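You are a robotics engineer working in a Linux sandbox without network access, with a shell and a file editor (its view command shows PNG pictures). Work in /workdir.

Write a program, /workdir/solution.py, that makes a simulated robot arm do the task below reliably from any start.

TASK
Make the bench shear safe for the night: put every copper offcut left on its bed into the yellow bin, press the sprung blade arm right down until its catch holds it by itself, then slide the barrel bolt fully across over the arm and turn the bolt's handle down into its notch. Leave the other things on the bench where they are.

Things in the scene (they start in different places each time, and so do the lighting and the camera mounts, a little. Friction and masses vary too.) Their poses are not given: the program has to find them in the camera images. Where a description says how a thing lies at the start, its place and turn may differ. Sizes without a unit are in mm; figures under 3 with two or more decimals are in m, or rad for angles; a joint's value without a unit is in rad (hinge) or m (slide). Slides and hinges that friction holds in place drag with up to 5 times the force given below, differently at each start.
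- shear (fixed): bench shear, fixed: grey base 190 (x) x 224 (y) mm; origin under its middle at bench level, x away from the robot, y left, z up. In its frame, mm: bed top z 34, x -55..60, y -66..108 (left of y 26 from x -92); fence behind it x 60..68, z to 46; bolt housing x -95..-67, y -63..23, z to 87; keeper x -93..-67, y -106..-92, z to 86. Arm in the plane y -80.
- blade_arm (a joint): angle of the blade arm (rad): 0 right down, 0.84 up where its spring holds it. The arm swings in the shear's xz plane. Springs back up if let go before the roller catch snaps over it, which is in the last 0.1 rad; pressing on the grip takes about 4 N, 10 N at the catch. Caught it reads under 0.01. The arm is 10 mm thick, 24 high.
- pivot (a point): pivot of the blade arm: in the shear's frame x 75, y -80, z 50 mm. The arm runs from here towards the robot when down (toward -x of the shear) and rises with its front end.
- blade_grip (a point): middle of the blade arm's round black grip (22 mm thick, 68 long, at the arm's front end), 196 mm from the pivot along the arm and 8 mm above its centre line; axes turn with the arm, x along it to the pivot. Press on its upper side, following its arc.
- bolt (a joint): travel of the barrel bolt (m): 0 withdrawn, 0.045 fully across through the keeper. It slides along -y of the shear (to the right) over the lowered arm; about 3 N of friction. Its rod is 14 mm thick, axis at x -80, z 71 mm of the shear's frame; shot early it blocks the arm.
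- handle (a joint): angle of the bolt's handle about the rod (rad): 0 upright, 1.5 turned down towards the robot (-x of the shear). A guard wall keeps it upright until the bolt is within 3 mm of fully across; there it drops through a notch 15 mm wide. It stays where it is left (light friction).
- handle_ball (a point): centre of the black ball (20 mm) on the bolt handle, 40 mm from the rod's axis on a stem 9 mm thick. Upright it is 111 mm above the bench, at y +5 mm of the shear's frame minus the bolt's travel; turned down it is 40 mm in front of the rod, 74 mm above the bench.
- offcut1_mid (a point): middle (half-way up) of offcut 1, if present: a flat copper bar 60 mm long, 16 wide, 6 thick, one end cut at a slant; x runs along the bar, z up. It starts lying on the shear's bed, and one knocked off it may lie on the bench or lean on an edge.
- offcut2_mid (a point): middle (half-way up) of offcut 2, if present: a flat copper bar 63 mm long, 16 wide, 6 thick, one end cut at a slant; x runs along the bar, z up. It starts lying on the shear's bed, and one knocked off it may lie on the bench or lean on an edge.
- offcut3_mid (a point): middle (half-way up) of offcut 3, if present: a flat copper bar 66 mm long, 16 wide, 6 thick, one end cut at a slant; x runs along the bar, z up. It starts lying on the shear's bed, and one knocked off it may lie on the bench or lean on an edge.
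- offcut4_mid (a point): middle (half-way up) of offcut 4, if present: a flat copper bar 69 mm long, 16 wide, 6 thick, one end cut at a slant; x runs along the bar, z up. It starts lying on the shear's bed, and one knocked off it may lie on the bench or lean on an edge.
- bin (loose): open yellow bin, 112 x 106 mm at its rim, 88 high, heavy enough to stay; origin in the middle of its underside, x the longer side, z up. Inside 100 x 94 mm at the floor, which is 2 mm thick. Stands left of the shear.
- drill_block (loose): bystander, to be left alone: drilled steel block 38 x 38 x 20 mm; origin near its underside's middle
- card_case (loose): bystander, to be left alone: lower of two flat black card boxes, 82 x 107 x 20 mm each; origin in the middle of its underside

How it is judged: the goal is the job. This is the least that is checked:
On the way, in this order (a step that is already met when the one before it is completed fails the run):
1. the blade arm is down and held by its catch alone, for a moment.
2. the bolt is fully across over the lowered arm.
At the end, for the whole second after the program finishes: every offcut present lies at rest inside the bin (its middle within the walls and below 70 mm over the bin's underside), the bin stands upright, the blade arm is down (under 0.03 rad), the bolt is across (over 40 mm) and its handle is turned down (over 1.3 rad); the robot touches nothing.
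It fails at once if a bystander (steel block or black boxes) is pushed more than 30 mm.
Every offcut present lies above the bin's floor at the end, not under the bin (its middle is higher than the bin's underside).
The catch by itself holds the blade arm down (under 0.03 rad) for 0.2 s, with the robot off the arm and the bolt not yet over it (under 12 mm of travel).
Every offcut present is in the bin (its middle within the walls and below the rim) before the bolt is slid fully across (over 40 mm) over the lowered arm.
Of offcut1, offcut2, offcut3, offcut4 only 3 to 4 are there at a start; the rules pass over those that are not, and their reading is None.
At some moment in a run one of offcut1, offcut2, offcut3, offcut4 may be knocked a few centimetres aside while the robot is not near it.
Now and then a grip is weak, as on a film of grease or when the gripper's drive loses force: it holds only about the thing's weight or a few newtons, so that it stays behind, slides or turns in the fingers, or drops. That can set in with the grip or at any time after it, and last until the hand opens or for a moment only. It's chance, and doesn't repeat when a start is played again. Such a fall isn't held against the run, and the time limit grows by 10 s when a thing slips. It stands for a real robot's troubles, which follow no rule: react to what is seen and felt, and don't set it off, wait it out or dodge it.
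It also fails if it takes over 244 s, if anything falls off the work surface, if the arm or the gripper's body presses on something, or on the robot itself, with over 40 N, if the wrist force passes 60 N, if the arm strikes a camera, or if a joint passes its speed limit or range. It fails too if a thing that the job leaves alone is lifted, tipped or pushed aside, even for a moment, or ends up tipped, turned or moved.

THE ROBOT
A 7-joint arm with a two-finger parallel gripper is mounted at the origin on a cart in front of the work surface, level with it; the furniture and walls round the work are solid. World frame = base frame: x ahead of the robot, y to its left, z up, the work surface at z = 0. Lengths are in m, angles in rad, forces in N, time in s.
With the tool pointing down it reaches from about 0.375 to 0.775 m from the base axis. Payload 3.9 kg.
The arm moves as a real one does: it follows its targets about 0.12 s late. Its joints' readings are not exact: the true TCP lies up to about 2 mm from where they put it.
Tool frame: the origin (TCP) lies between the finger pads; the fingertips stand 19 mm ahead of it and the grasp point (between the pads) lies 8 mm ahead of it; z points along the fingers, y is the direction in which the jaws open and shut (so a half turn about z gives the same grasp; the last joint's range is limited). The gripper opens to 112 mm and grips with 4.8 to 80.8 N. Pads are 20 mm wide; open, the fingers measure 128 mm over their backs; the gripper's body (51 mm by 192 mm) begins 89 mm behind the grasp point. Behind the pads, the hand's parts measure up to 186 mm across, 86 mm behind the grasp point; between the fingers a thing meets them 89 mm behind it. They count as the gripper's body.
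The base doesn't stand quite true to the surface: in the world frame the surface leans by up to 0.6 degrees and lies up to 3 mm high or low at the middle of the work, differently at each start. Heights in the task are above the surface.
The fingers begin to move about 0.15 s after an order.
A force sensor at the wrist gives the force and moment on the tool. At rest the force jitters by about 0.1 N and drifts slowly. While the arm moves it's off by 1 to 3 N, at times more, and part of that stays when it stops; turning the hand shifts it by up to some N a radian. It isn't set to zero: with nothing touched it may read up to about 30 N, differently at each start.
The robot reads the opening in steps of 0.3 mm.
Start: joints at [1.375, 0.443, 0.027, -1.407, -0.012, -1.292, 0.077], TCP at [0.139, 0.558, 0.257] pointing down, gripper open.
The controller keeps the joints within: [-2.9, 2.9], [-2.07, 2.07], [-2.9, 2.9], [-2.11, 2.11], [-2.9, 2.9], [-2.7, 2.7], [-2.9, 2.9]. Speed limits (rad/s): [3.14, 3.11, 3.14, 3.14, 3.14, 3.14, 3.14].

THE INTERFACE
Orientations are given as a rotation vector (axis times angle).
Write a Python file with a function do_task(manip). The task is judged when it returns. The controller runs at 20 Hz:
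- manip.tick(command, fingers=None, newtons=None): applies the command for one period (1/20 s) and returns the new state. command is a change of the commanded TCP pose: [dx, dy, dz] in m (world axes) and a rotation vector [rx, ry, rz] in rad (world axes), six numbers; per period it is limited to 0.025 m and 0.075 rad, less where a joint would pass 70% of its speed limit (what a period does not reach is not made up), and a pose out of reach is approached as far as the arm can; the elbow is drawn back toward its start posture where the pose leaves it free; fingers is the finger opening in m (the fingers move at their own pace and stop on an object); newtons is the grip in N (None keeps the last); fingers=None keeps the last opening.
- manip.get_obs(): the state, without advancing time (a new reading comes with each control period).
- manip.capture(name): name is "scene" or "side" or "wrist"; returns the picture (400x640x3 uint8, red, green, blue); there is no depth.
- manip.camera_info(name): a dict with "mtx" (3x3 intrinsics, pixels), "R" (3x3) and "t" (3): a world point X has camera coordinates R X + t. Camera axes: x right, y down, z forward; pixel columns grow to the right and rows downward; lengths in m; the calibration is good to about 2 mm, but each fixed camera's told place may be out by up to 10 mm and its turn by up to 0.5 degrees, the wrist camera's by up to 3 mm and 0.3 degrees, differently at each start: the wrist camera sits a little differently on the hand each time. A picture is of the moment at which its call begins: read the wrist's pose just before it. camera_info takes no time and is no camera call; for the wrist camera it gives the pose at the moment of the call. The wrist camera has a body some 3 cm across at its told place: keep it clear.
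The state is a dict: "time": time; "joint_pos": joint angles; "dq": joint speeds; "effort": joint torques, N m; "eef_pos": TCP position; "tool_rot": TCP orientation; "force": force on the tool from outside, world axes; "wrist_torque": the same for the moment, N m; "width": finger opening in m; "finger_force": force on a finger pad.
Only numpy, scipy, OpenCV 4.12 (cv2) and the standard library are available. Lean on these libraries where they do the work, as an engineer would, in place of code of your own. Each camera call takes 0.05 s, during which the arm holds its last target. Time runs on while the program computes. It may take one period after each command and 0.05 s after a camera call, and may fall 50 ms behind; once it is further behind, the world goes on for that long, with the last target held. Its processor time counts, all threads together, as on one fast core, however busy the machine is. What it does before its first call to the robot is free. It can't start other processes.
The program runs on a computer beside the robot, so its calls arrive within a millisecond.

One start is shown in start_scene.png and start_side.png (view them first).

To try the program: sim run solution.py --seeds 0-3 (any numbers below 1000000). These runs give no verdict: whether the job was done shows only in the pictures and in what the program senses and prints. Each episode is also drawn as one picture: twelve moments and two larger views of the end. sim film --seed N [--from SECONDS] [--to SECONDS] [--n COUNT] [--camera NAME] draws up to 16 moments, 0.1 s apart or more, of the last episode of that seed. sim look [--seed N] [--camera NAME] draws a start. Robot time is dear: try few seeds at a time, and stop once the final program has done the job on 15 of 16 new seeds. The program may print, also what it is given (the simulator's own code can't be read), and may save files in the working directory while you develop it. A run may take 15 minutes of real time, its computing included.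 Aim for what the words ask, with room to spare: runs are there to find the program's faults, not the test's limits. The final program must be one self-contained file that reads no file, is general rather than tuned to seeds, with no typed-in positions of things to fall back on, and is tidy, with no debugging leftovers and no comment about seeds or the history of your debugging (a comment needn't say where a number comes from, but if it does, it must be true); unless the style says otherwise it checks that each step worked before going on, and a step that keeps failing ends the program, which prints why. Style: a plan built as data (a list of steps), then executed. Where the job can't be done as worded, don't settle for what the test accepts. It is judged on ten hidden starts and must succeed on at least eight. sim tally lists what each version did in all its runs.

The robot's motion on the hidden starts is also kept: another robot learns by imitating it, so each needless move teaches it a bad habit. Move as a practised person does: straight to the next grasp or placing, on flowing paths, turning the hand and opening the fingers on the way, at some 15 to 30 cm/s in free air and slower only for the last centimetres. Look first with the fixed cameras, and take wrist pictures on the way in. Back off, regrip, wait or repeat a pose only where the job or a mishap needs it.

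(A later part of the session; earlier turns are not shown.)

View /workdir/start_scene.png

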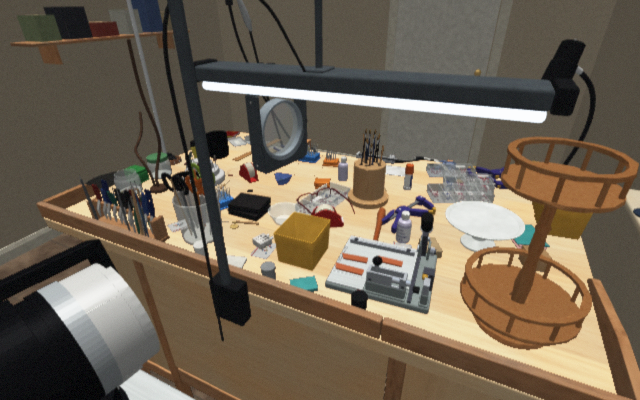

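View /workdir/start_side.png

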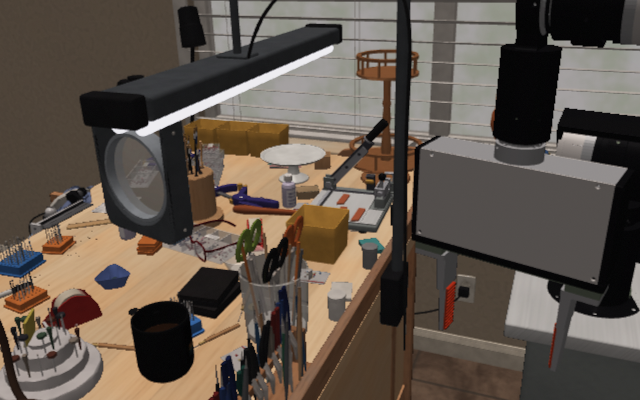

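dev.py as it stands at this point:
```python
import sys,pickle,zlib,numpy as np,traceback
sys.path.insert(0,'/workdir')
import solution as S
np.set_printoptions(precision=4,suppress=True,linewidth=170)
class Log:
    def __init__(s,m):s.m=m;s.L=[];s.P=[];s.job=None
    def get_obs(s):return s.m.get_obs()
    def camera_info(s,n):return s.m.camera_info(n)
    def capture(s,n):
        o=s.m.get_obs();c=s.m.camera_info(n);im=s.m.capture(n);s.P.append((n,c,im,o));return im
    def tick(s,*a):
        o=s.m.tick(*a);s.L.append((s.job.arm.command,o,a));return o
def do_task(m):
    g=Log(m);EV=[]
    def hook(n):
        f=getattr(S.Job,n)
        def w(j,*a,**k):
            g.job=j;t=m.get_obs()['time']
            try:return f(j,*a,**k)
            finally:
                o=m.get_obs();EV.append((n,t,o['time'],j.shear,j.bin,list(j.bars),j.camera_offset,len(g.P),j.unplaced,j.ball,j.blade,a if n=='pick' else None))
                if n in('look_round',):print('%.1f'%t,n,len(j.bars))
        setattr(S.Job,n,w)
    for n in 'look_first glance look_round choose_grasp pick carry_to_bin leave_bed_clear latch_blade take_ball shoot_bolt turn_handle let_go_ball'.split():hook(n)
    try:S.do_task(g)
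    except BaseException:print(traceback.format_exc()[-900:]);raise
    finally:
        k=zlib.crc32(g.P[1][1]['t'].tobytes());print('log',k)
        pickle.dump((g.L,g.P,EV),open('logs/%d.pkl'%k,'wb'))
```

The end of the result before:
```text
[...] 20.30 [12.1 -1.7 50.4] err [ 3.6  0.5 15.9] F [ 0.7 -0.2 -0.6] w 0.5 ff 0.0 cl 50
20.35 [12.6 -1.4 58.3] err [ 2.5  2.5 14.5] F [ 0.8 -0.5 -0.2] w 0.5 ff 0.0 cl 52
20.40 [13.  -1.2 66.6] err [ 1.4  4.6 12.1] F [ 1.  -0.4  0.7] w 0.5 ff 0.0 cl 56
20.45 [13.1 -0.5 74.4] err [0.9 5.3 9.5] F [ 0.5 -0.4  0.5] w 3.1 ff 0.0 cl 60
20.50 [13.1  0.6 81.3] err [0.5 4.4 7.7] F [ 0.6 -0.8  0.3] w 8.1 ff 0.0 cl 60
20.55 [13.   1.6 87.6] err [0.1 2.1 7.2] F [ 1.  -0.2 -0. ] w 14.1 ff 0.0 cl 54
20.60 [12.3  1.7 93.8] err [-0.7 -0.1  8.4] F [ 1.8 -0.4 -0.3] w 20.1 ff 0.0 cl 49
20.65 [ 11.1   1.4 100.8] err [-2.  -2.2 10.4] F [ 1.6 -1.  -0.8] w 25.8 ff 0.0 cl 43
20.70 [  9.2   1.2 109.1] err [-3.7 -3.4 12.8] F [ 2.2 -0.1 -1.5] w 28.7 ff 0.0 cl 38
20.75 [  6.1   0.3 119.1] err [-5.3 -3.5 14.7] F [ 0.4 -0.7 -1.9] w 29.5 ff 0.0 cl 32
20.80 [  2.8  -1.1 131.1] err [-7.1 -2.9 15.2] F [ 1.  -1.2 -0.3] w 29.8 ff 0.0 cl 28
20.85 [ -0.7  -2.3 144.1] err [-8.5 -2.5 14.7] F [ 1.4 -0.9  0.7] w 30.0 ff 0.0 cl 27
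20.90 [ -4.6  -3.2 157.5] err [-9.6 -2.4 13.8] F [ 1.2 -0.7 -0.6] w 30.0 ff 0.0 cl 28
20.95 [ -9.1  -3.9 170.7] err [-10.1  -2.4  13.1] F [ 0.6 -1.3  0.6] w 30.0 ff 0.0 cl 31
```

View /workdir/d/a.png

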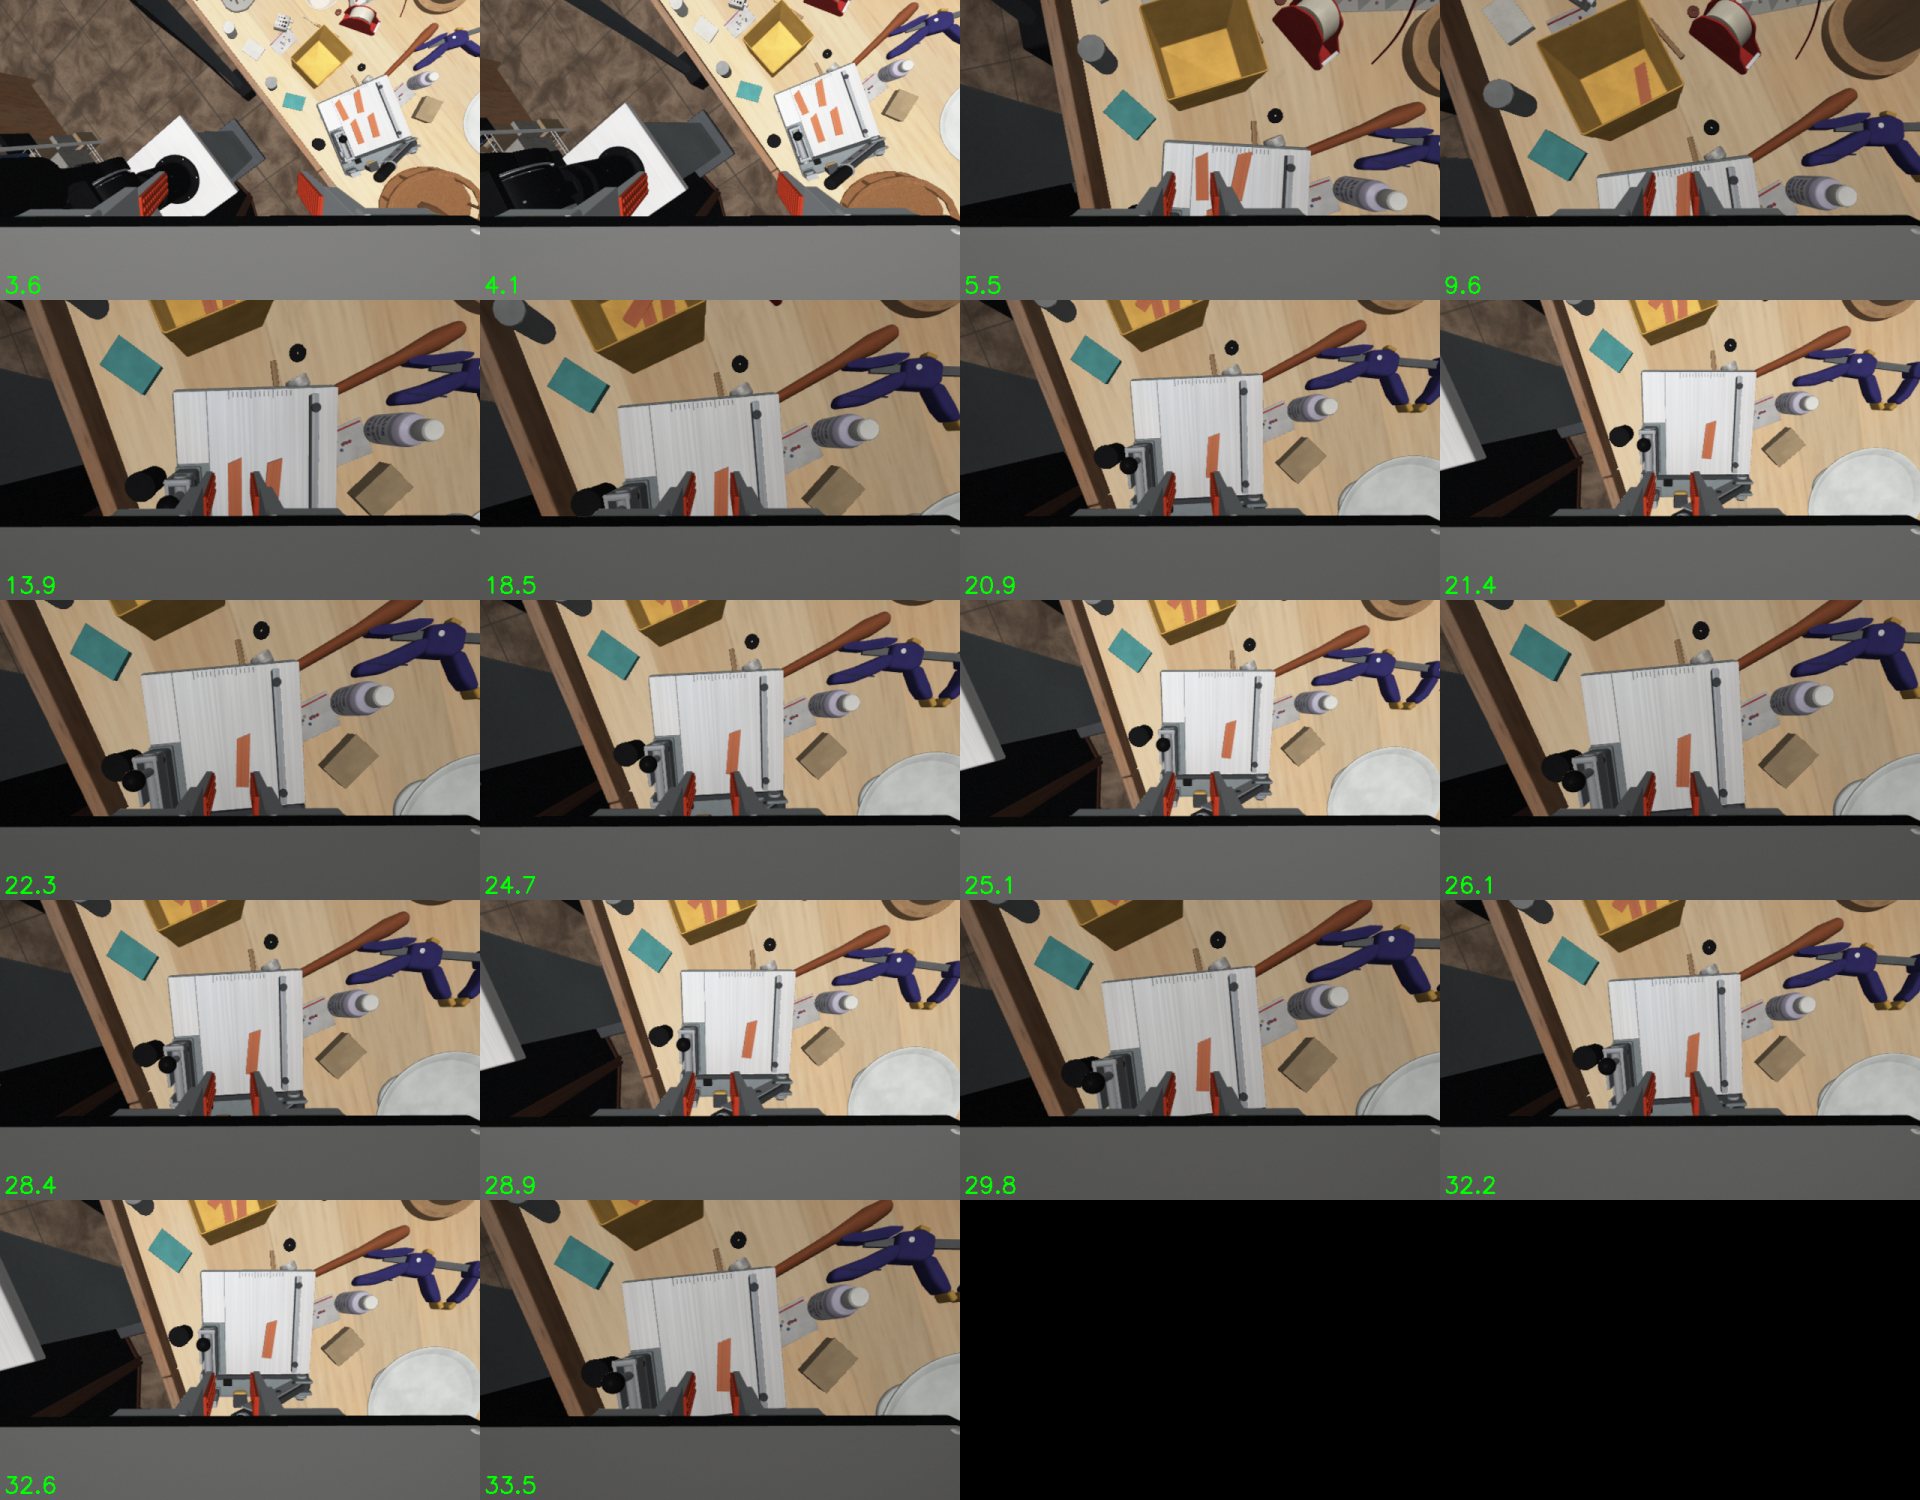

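```bash
cd /workdir; cat > dev2.py <<'E'
import sys
sys.path.insert(0,'/workdir')
import dev,numpy as np
S=dev.S
def pick(self,grasp):
    arm=self.arm
    arm.plan((S.raised(grasp.pose,.012),S.NEAR),(S.raised(grasp.pose,.002),S.CREEP));arm.run();arm.wait(.2)
    t=arm.feeler(S.UP,2);arm.plan((S.raised(grasp.pose,-.008),.005));arm.run(t)
    print('touch %.1f tilt %.2f'%((arm.position[2]-grasp.pose[2])*1000,np.linalg.norm(grasp.pose[4:])),self.shear.local(arm.position)*1000)
    arm.stop_here(.0006*S.UP);arm.wait(.2);print('w',arm.close(25))
S.Job.pick=pick
do_task=dev.do_task
E
sim run dev2.py --seeds 0-2
```

```text
seed 0: ran (40.65 s)
  peaks (forces smoothed over 0.04 s; joint_speed as a share of its limit): {'wrist_N': 24.66, 'joint_speed': 0.36}
  printed:
    touch -2.2 tilt 0.24 [-42.6868  71.8486  53.8809]
    w 0.014877
    touch -2.4 tilt 0.32 [ 4.3537 65.8584 53.9606]
    w 0.015138
    touch -2.4 tilt 0.08 [-27.0132  -4.7773  52.5769]
    w 0.01566
    touch -3.0 tilt 0.16 [16.1645 -5.7867 52.5565]
    w 0.015399
    Done: offcuts binned, blade arm latched, bolt across, handle down.
    log 87704176
seed 1: ran (38.4 s)
  peaks (forces smoothed over 0.04 s; joint_speed as a share of its limit): {'wrist_N': 15.3, 'joint_speed': 0.32}
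  printed:
    touch -2.4 tilt 0.32 [-0.4812 73.1727 53.9874]
    w 0.015399
    touch -2.2 tilt 0.08 [-31.3247  -8.7068  52.7592]
    w 0.01566
    touch -2.8 tilt 0.08 [ 16.2158 -11.7757  52.1898]
    w 0.015399
    latch the blade arm: the catch does not hold the blade arm
    latch the blade arm: the catch does not hold the blade arm
    latch the blade arm: the catch does not hold the blade arm
    Stopped: could not latch the blade arm.
    log 178431585
seed 2: ran (44.15 s)
  peaks (forces smoothed over 0.04 s; joint_speed as a share of its limit): {'wrist_N': 22.96, 'joint_speed': 0.36}
  printed:
    touch -2.1 tilt 0.24 [-46.6608  67.8286  53.9721]
    w 0.014877
    touch -2.3 tilt 0.24 [ 5.8808 77.1492 53.8026]
    w 0.015399
    touch -2.7 tilt 0.08 [-28.9337  -6.2931  52.2949]
    w 0.01566
    touch -2.6 tilt 0.16 [13.7745 -8.3156 52.9448]
    w 0.015399
    turn the handle down: the handle is not down in its notch
    Done: offcuts binned, blade arm latched, bolt across, handle down.
    log 3459348712
seed 0 drawn, picture: /workdir/pics/film_37_0.png
seed 1 drawn, picture: /workdir/pics/film_37_1.png
seed 2 drawn, picture: /workdir/pics/film_37_2.png
3 run
```

```bash
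cd /workdir; python3 an.py 3459348712 | tail -14; python3 an.py 3459348712 27.5 44 2;cp d/a.png d/b.png;  python3 an.py 178431585 | tail -8
```

View /workdir/d/a.png

View /workdir/d/b.png

```text
carry_to_bin 26.50 28.60 [4.5 0. ] 0.84 
   29.8 glance [ 560.3 -217.7   -0.3 -206.6    0.6   -2. ] 0 []
   30.1 glance [ 559.7 -217.8    0.  -208.1    0.5   -1.9] 0 []
leave_bed_clear 28.60 30.25 [4.5 0. ] 0.84 
latch_blade 30.25 33.30 [4.5 0. ] 0.0 
   34.9 glance [ 558.7 -216.6   -1.4 -211.4    0.    -1.2] 0 []
take_ball 33.30 36.00 [4.5 0. ] 0.0 
shoot_bolt 33.30 37.35 [44.8  0. ] 0.0 
let_go_ball 38.85 39.85 [ 45. 130.] 0.0 
turn_handle 37.35 39.85 [ 45. 130.] 0.0 
   40.0 glance [ 558.2 -216.    -1.4 -210.5   -0.3   -1. ] 0 []
take_ball 39.85 41.15 [ 45. 130.] 0.0 
let_go_ball 41.85 42.85 [ 45. 145.] 0.0 
turn_handle 39.85 42.85 [ 45. 145.] 0.0 
min clear 0.023909675217551146 5.95 gaps []
27.55 [-21.7 117.3 116.4] err [-4.2 17.2  2.3] F [0. 0. 0.] w 15.4 ff 25.0 cl 48
27.65 [-28.8 142.4 123.5] err [-4.3 17.3  2.1] F [-0.4 -0.6 -0.2] w 15.4 ff 25.0 cl 46
27.75 [-35.9 167.6 129.7] err [-4.6 17.5  0.6] F [-0.1  1.   0.5] w 15.4 ff 25.0 cl 46
27.85 [-43.  193.1 133.5] err [-4.8 17.5 -1.4] F [-0.5 -0.2  0.3] w 15.4 ff 25.0 cl 47
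27.95 [-49.7 217.3 133.8] err [-4.  14.2 -4.6] F [0.1 1.7 0.7] w 15.4 ff 25.0 cl 44
28.05 [-54.5 235.2 129.6] err [-2.3  7.4 -9. ] F [-0.4  0.5 -0.2] w 15.4 ff 25.0 cl 32
28.15 [-55.7 243.9 122.1] err [ -1.8   1.2 -15. ] F [-0.1  0.6  1. ] w 15.4 ff 25.0 cl 26
28.25 [-56.1 246.  108.5] err [ -1.4  -0.9 -16.1] F [1.2 0.5 0.1] w 15.4 ff 25.0 cl 25
28.35 [-56.5 246.2  94.3] err [ -1.1  -1.1 -13.2] F [0.3 0.1 0.7] w 15.4 ff 25.0 cl 26
28.45 [-57.2 246.4  83. ] err [-0.4 -1.3 -7.4] F [ 0.6  0.7 -0.6] w 15.4 ff 25.0 cl 27
28.55 [-57.8 247.2  77.5] err [ 0.1 -2.1 -2.9] F [0.2 0.5 0.5] w 18.3 ff 0.0 cl 27
28.65 [-57.6 247.1  76.3] err [-0.  -2.  -1.6] F [0.6 0.5 0.7] w 27.7 ff 0.0 cl 27
28.75 [-57.6 246.2  76.2] err [-0.  -1.1  2. ] F [0.4 0.6 0.8] w 29.8 ff 0.0 cl 27
28.85 [-61.3 244.8  78.2] err [ 3.5 -1.4 12.4] F [-0.4  0.9 -1.1] w 30.0 ff 0.0 cl 27
28.95 [-61.7 243.2  92. ] err [ 4.6 -8.7 16.2] F [0.2 1.5 0.2] w 30.0 ff 0.0 cl 27
29.05 [-60.3 233.9 109.4] err [  4.5 -18.   13.7] F [1.1 1.1 1.3] w 30.0 ff 0.0 cl 31
29.15 [-58.2 213.9 123.4] err [  4.  -22.3  11. ] F [0.5 1.  1.2] w 30.0 ff 0.0 cl 41
29.25 [-56.3 189.4 134.7] err [  3.8 -22.7  10.7] F [0.7 0.2 1.4] w 30.0 ff 0.0 cl 53
29.35 [-54.4 164.4 145.5] err [  3.5 -22.6  10.9] F [0.5 0.2 1.1] w 30.0 ff 0.0 cl 55
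29.45 [-52.4 139.6 156.3] err [  3.1 -22.7  11. ] F [1.2 0.6 0.8] w 30.0 ff 0.0 cl 55
29.55 [-50.4 114.8 167.2] err [  2.7 -22.8  11. ] F [1.3 1.  1. ] w 30.0 ff 0.0 cl 56
29.65 [-48.3  90.  178.1] err [  2.3 -22.9  11.1] F [0.4 0.3 1.5] w 30.0 ff 0.0 cl 58
29.75 [-46.3  65.2 189.5] err [  1.9 -23.   10.8] F [-0.4  0.8  0.3] w 30.0 ff 0.0 cl 59
29.90 [-43.8  34.1 203.1] err [  0.9 -17.    6.6] F [-0.6  0.7 -0.4] w 30.0 ff 0.0 cl 61
30.00 [-42.   12.9 214.9] err [  0.8 -20.7   5.7] F [ 0.4 -0.   0.7] w 27.4 ff 0.0 cl 63
30.10 [-39.9 -12.2 227.1] err [  0.4 -20.6   4.5] F [ 0.3 -0.4  0.1] w 16.4 ff 0.0 cl 65
30.25 [-37.7 -42.4 239.4] err [  0.2 -13.8   2.3] F [-0.2  1.4  0.3] w 1.6 ff 0.0 cl 68
30.35 [-36.7 -59.4 246.3] err [  0.2 -13.1   2.3] F [ 0.1 -0.1  1.1] w 0.5 ff 0.0 cl 70
30.45 [-35.7 -73.1 249.9] err [-0.4 -6.1 -1.5] F [ 0.5 -0.7  1.4] w 0.5 ff 0.0 cl 71
30.55 [-36.4 -78.1 247.6] err [ 0.2 -1.8 -5.8] F [-0.7  0.6  1.1] w 0.5 ff 0.0 cl 72
30.65 [-34.8 -79.2 240.9] err [-1.3 -0.8 -8.8] F [0.2 0.3 1.4] w 0.5 ff 0.0 cl 71
30.75 [-35.5 -79.  230. ] err [-1.1 -0.9 -7.9] F [0.4 0.7 1. ] w 0.5 ff 0.0 cl 71
30.85 [-37.5 -79.5 219.1] err [-2.5 -0.4 -6.9] F [0.8 0.1 0.7] w 0.5 ff 0.0 cl 73
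30.95 [-43.  -80.5 207.9] err [-4.9  0.5 -5.4] F [-0.3  0.6  5. ] w 0.5 ff 1.5 cl 73
31.05 [-52.4 -81.4 194.9] err [-6.   1.4 -2.7] F [1.3 1.3 2.7] w 0.5 ff 1.0 cl 72
31.15 [-63.1 -81.7 183.9] err [-5.6  1.6 -2.6] F [0.6 1.7 3.1] w 0.5 ff 1.0 cl 73
31.25 [-72.9 -81.6 173. ] err [-5.2  1.6 -3.4] F [1.2 1.6 3. ] w 0.5 ff 1.0 cl 75
31.35 [-81.9 -81.5 161.3] err [-4.7  1.4 -4. ] F [0.9 1.5 3.1] w 0.5 ff 1.0 cl 74
31.45 [-90.  -81.3 149. ] err [-4.1  1.3 -4.6] F [1.9 2.  2.2] w 0.5 ff 1.0 cl 69
31.55 [-96.5 -81.2 137.6] err [-4.   1.2 -6.6] F [1.7 1.5 1.4] w 0.5 ff 1.0 cl 63
31.65 [-101.8  -81.3  126.6] err [-4.2  1.2 -9.6] F [2.4 1.9 3.5] w 0.5 ff 1.0 cl 59
31.75 [-107.   -81.1  113.4] err [ -3.5   1.  -10.6] F [1.6 0.8 2.8] w 0.5 ff 1.1 cl 54
31.85 [-111.3  -80.8   99.3] err [ -2.4   0.8 -10. ] F [0.6 1.  2.6] w 0.5 ff 1.2 cl 50
31.95 [-114.2  -80.7   87.4] err [-1.4  0.6 -7.9] F [-0.1  1.1  5. ] w 0.5 ff 2.5 cl 48
32.05 [-115.8  -80.5   78.7] err [-0.6  0.5 -4.8] F [0.3 0.  3. ] w 0.5 ff 1.4 cl 46
32.15 [-116.6  -80.4   73.6] err [-0.2  0.4 -2.7] F [ 0.4 -0.4  1.6] w 0.5 ff 0.5 cl 45
32.25 [-117.1  -80.    70.8] err [ 0.1 -0.  -1.8] F [0.1 0.5 0.7] w 0.5 ff 0.0 cl 45
32.35 [-117.1  -79.7   69. ] err [ 0.  -0.3 -1.6] F [0.3 0.7 0.9] w 0.5 ff 0.0 cl 44
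32.45 [-117.1  -79.6   67.6] err [-0.2 -0.4 -1.5] F [0.1 0.6 0.9] w 0.5 ff 0.0 cl 44
32.55 [-117.1  -79.6   66.5] err [-0.2 -0.4 -1.2] F [-0.2  0.6  3.2] w 0.5 ff 1.2 cl 44
32.65 [-117.2  -79.6   66. ] err [-0.1 -0.4 -1. ] F [0.  1.5 3. ] w 0.5 ff 1.1 cl 44
32.75 [-117.2  -79.6   65.9] err [-0.1 -0.4 -0.4] F [0.4 1.9 3.4] w 0.5 ff 1.3 cl 44
32.85 [-117.3  -79.6   65.9] err [ 0.5 -0.3  4.1] F [2.1 2.  2.8] w 0.5 ff 1.1 cl 44
32.95 [-120.1  -79.    69. ] err [ 4.5 -0.9 11.3] F [-0.7  0.6 -0.6] w 0.5 ff 0.0 cl 45
33.05 [-118.2  -79.2   81.4] err [ 4.9 -0.6 13.3] F [0.1 0.5 0.1] w 0.5 ff 0.0 cl 47
33.15 [-114.5  -79.8   96.7] err [ 4.8 -0.1 12.5] F [0.1 0.2 1.1] w 0.5 ff 0.0 cl 50
33.25 [-110.9  -80.7  110.9] err [ 5.1  0.9 10.8] F [ 0.5 -0.2  0.7] w 0.5 ff 0.0 cl 54
33.40 [-106.8  -82.7  124.4] err [3.6 2.9 4.7] F [0.2 0.5 0.8] w 0.5 ff 0.0 cl 57
33.50 [-104.8  -81.4  128.9] err [2.8 3.3 2.7] F [-0.1 -0.3  1.5] w 3.1 ff 0.0 cl 59
33.60 [-102.2  -77.6  131.1] err [1.4 3.4 1.3] F [0.3 0.4 0.7] w 14.1 ff 0.0 cl 60
33.70 [-100.8  -73.4  133.2] err [1.5 4.5 0.2] F [-0.6  0.1  0.4] w 26.4 ff 0.0 cl 60
33.80 [-99.  -68.2 135.7] err [ 1.3  4.9 -1.1] F [-0.1  0.4  0.8] w 31.3 ff 0.0 cl 61
33.90 [-97.  -62.6 138.3] err [ 0.9  4.8 -2.6] F [-0.4  0.   0.5] w 31.8 ff 0.0 cl 62
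34.00 [-95.1 -57.  140.1] err [ 0.7  4.8 -3.4] F [-0.1 -0.   0.8] w 32.1 ff 0.0 cl 62
34.10 [-93.6 -51.3 141.2] err [ 0.7  4.7 -3.4] F [0.5 1.2 1.3] w 32.1 ff 0.0 cl 63
34.20 [-92.  -45.7 142.3] err [ 0.7  4.7 -3.4] F [0.4 0.4 0.9] w 32.1 ff 0.0 cl 64
34.30 [-90.4 -40.2 143.3] err [ 0.7  4.7 -3.4] F [0.7 0.4 1.3] w 32.1 ff 0.0 cl 63
34.40 [-88.8 -34.6 144.3] err [ 0.7  4.7 -3.5] F [-0.3  0.4  1.2] w 32.1 ff 0.0 cl 60
34.50 [-87.2 -29.  144.9] err [ 0.7  4.6 -3.8] F [0.3 0.7 0.2] w 32.1 ff 0.0 cl 58
34.60 [-85.7 -23.4 145.3] err [ 0.7  4.6 -3.9] F [-0.3  0.6  0.9] w 32.1 ff 0.0 cl 56
34.70 [-84.1 -17.8 145.5] err [ 0.7  4.6 -3.9] F [0.  0.3 0.1] w 32.1 ff 0.0 cl 54
34.80 [-82.5 -12.2 145.6] err [ 0.7  4.5 -4. ] F [1.1 0.2 1.2] w 32.1 ff 0.0 cl 53
34.95 [-81.5  -5.  143.6] err [ 0.8  1.8 -4.8] F [-0.2  0.7  0.6] w 32.1 ff 0.0 cl 51
35.05 [-79.4  -4.  142.6] err [ 0.6  1.6 -8.1] F [-0.5  0.2  0.7] w 32.1 ff 0.0 cl 49
35.15 [-76.9  -4.2 138.7] err [ -1.8   2.4 -10.1] F [0.6 0.  1. ] w 32.1 ff 0.0 cl 46
35.25 [-77.5  -2.6 131.7] err [-1.4  1.  -8.4] F [0.3 0.2 0.8] w 32.1 ff 0.0 cl 43
35.35 [-77.9   0.2 123.7] err [-1.3 -1.5 -7.3] F [0.1 0.8 0.5] w 32.1 ff 0.0 cl 40
35.45 [-78.6   1.2 115.3] err [-1.  -2.1 -6.2] F [-0.3  1.1  0.6] w 32.1 ff 0.0 cl 36
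35.55 [-79.5   1.2 108. ] err [-0.4 -1.8 -3.9] F [-0.2  0.6  0.3] w 32.1 ff 0.0 cl 33
35.65 [-80.    0.6 103.8] err [ 0.  -1.1 -1.7] F [0.1 0.7 0.6] w 32.1 ff 0.0 cl 31
35.75 [-80.1   0.2 102.3] err [ 0.1 -0.7 -0.3] F [0.3 0.4 0.8] w 32.1 ff 0.0 cl 31
35.85 [-80.4  -0.1 101.3] err [ 0.3 -0.4  0.7] F [0.3 0.4 1. ] w 29.2 ff 0.0 cl 31
35.95 [-80.5   0.4 100.3] err [ 0.5 -0.9  1.7] F [-0.5  2.   8.4] w 18.8 ff 30.2 cl 31
36.05 [-80.5   0.3 100.3] err [ 0.4 -0.8  1.7] F [-1.9  3.1 11. ] w 18.8 ff 30.0 cl 31
36.15 [-80.5   0.3 100.3] err [ 0.4 -1.7  1.7] F [-1.1  3.9 10.2] w 18.8 ff 30.0 cl 32
36.25 [-80.5  -1.3 100.3] err [ 0.4 -3.6  1.7] F [-1.6  4.4 10.6] w 18.8 ff 30.0 cl 33
36.35 [-80.6  -5.6 100.2] err [ 0.5 -5.4  1.8] F [ 1.   4.1 15.7] w 18.8 ff 30.0 cl 33
36.45 [-81.2 -12.1 100. ] err [ 1.1 -5.9  2. ] F [ 1.5  3.6 19.8] w 18.8 ff 30.0 cl 33
36.55 [-81.2 -18.9 100.1] err [ 1.2 -6.1  1.9] F [ 2.4  4.2 11.8] w 18.8 ff 30.0 cl 33
36.65 [-81.2 -25.3 100.2] err [ 1.2 -6.   1.8] F [2.6 3.8 4.5] w 18.8 ff 30.0 cl 34
36.75 [-81.2 -30.9 100.3] err [ 1.2 -4.8  1.7] F [ 1.4  3.6 -4.1] w 18.8 ff 30.0 cl 36
36.85 [-81.2 -34.9 100.5] err [ 1.2 -3.2  1.5] F [  2.8   3.9 -13.5] w 18.8 ff 30.0 cl 37
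36.95 [-81.2 -37.  100.5] err [ 1.2 -2.6  1.5] F [  2.7   4.  -18.3] w 18.8 ff 30.0 cl 38
37.05 [-81.2 -38.7 100.6] err [ 1.2 -2.4  1.4] F [  2.9   4.3 -21.1] w 18.8 ff 30.0 cl 38
37.15 [-81.2 -40.1 100.6] err [ 1.2 -2.5  1.4] F [  2.8   7.3 -21. ] w 18.8 ff 30.0 cl 39
37.25 [-81.2 -40.2 100.5] err [ 1.1 -3.3  1.5] F [  1.3   9.7 -14.3] w 18.8 ff 30.0 cl 40
37.35 [-81.2 -40.3 100.3] err [ 1.1 -3.6  1.7] F [-0.1 12.  -6.6] w 18.8 ff 30.0 cl 40
37.45 [-81.  -40.3 100.3] err [-0.2  0.5  0.1] F [-2.1  9.9 -2.5] w 19.3 ff 10.0 cl 41
37.55 [-81.  -40.1 100.5] err [-1.3  0.3  0.4] F [ 1.4  5.7 -8.7] w 19.3 ff 10.0 cl 41
37.65 [-81.7 -39.9 100.5] err [-4.1  0.1  0.4] F [  4.8   3.2 -11.9] w 19.3 ff 10.0 cl 42
37.75 [-85.8 -39.9 100.2] err [-5.9  0.1 -0.4] F [  6.1   3.4 -11.4] w 19.3 ff 10.0 cl 45
37.85 [-90.9 -40.   99.2] err [-7.1  0.1 -2.1] F [ 6.7  4.  -6.3] w 19.3 ff 10.0 cl 48
37.95 [-96.7 -40.   97.1] err [-7.2  0.1 -3.7] F [4.5 4.9 0.2] w 19.3 ff 10.0 cl 51
38.05 [-102.6  -40.    93.7] err [-6.4  0.1 -4.9] F [2.6 5.5 4.1] w 19.3 ff 10.0 cl 50
38.15 [-108.2  -40.    89. ] err [-5.1  0.1 -5.6] F [0.9 6.7 5.3] w 19.3 ff 10.0 cl 47
38.25 [-112.2  -39.9   84.2] err [-4.2  0.1 -6.5] F [-0.4  6.5  5.2] w 19.3 ff 10.0 cl 45
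38.35 [-114.6  -39.9   80.4] err [-3.6  0.1 -7.6] F [-0.5  7.3  5.1] w 19.3 ff 10.0 cl 43
38.45 [-115.9  -39.9   77.7] err [-3.   0.  -8.1] F [-1.6  7.1  5.2] w 19.3 ff 10.0 cl 42
38.55 [-117.1  -39.9   74.9] err [-2.2  0.  -7.8] F [-3.   7.1  5.3] w 19.3 ff 10.0 cl 41
38.65 [-117.9  -39.8   72.3] err [-1.8 -0.  -7.4] F [-3.5  6.9  5.1] w 19.3 ff 10.0 cl 40
38.75 [-118.4  -39.8   70.3] err [-1.4 -0.1 -6.7] F [-4.   6.3  4.7] w 19.3 ff 10.0 cl 40
38.85 [-118.7  -39.8   69.3] err [-1.3 -0.1 -6. ] F [-3.7  6.6  4.7] w 19.3 ff 10.0 cl 40
38.95 [-118.7  -39.8   69. ] err [-1.2 -0.  -5.7] F [-3.7  6.6  4.9] w 19.3 ff 10.0 cl 39
39.05 [-118.1  -40.4   68.9] err [-1.8  0.5 -5.6] F [-0.4  0.2  0.7] w 21.9 ff 0.0 cl 39
39.15 [-116.8  -41.9   68.7] err [-3.   2.  -5.5] F [0.5 0.3 1. ] w 28.7 ff 0.0 cl 39
39.25 [-118.   -41.2   67.5] err [-1.9  1.3 -2.3] F [-0.3  0.4  0.5] w 29.8 ff 0.0 cl 39
39.35 [-119.4  -40.6   67.6] err [-0.5  0.8  5.2] F [ 1.1  0.2 -0.1] w 30.0 ff 0.0 cl 39
39.45 [-124.3  -39.6   73.4] err [ 4.1 -0.2 12.4] F [-0.   1.  -0.5] w 30.0 ff 0.0 cl 39
39.55 [-123.   -39.8   87.9] err [ 2.9  0.  12.8] F [0.4 0.7 0.2] w 30.0 ff 0.0 cl 41
39.65 [-122.1  -40.1  102.9] err [ 2.1  0.3 10.8] F [0.5 0.2 1.3] w 30.0 ff 0.0 cl 44
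39.75 [-121.5  -40.4  114.7] err [1.6 0.6 6.6] F [0.1 0.6 1.3] w 30.0 ff 0.0 cl 45
39.90 [-120.7  -40.6  122.5] err [0.8 0.8 0.7] F [-0.   0.4  1. ] w 30.0 ff 0.0 cl 46
40.00 [-120.3  -39.7  122.7] err [ 0.7 -0.3 -2.4] F [0.3 0.2 0.8] w 30.0 ff 0.0 cl 46
40.15 [-115.7  -39.7  121.2] err [-2.7 -1.2 -9.4] F [0.5 0.1 1.8] w 31.8 ff 0.0 cl 46
40.25 [-115.4  -40.6  112.6] err [ -2.5  -0.7 -10.5] F [0.5 0.7 0.8] w 32.1 ff 0.0 cl 45
40.35 [-117.   -41.2  102. ] err [-1.  -0.2 -6.6] F [0.1 0.4 0.1] w 32.1 ff 0.0 cl 44
40.45 [-117.7  -41.5   94.4] err [-0.4  0.3 -5. ] F [-0.   0.8  0.7] w 32.1 ff 0.0 cl 43
40.55 [-117.9  -41.8   87.5] err [-0.4  0.6 -5.6] F [0.1 0.5 0.8] w 32.1 ff 0.0 cl 41
40.65 [-118.3  -41.3   80.4] err [-0.2  0.2 -4.4] F [0.2 0.7 0.4] w 32.1 ff 0.0 cl 40
40.75 [-118.7  -41.    75.4] err [ 0.2 -0.  -2.2] F [0.1 0.5 0.8] w 32.1 ff 0.0 cl 40
40.85 [-118.7  -40.9   73.4] err [ 0.2 -0.1 -0.7] F [0.2 0.4 0.5] w 32.1 ff 0.0 cl 39
40.95 [-118.5  -40.8   73.2] err [-0.  -0.2 -0.5] F [0.2 0.5 0.8] w 32.1 ff 0.0 cl 39
41.05 [-118.5  -40.6   73.1] err [-0.  -0.4 -0.4] F [0.1 0.4 0.6] w 24.3 ff 0.0 cl 39
41.15 [-118.6  -39.9   72.8] err [ 0.  -1.1 -0.1] F [-1.4  1.2  3.3] w 18.8 ff 30.0 cl 39
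41.25 [-118.6  -39.9   72.8] err [ 0.  -1.  -0.2] F [-1.3  2.2  3.5] w 19.3 ff 10.0 cl 39
41.35 [-118.6  -39.8   72.6] err [-0.  -0.7 -0.6] F [-0.7  1.2  3.4] w 19.3 ff 10.0 cl 39
41.45 [-118.7  -39.7   72.1] err [-0.1 -0.4 -1.7] F [-1.3 -0.1  3.5] w 19.3 ff 10.0 cl 39
41.55 [-118.9  -39.7   71. ] err [-0.3 -0.2 -2.9] F [-1.4 -0.3  4.3] w 19.3 ff 10.0 cl 38
41.65 [-119.3  -39.7   68.6] err [-0.3 -0.3 -2.9] F [-1.8 -0.1  4.3] w 19.3 ff 10.0 cl 38
41.75 [-119.5  -39.7   66.1] err [-0.3 -0.3 -2.1] F [-1.9  0.4  7.9] w 19.3 ff 10.0 cl 38
41.85 [-119.5  -39.7   65.3] err [-0.5 -0.3 -2. ] F [-3.   1.3 15.4] w 19.3 ff 10.0 cl 37
41.95 [-119.4  -39.7   65.2] err [-0.5 -0.3 -2. ] F [-3.7  1.7 18.6] w 19.3 ff 10.0 cl 37
42.05 [-119.   -39.7   64.7] err [-0.9 -0.3 -1.5] F [0.3 0.2 1.3] w 21.9 ff 0.0 cl 37
42.15 [-119.4  -39.3   63.8] err [-0.6 -0.7 -0.6] F [0.  0.4 0.5] w 28.7 ff 0.0 cl 37
42.25 [-119.4  -39.5   63.7] err [-0.5 -0.5  1.5] F [0.3 0.2 0.9] w 29.8 ff 0.0 cl 37
42.35 [-122.2  -39.2   64.3] err [ 2.1 -0.8  8.4] F [ 0.9 -0.1  0. ] w 30.0 ff 0.0 cl 37
42.45 [-124.2  -38.7   72.7] err [ 4.  -1.3 13.1] F [-0.5  0.3 -0.1] w 30.0 ff 0.0 cl 38
42.55 [-122.1  -39.1   88.1] err [ 2.  -0.9 12.6] F [0.5 0.1 1. ] w 30.0 ff 0.0 cl 40
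42.65 [-121.3  -39.2  103.1] err [ 1.3 -0.7 10.6] F [ 0.3 -0.6  0.7] w 30.0 ff 0.0 cl 42
42.75 [-120.7  -39.4  114.8] err [ 0.8 -0.5  6.5] F [-0.3  0.8  1.1] w 30.0 ff 0.0 cl 44
pick 18.00 20.80 [3. 0.] 0.84 [ 582.8 -191.7   55.6 1811.3   77.7   19.1   30. ]
carry_to_bin 20.80 22.95 [3. 0.] 0.84 
   24.1 glance [ 564.5 -183.5    1.5  241.8   -0.2   -0.6] 0 []
   24.5 glance [ 563.6 -183.7    0.9  241.7   -0.    -0.5] 0 []
leave_bed_clear 22.95 24.65 [3. 0.] 0.84 
latch_blade 24.65 28.90 [3. 0.] 0.84 
latch_blade 28.90 33.00 [3. 0.] 0.84 
latch_blade 33.00 37.10 [3. 0.] 0.84
```

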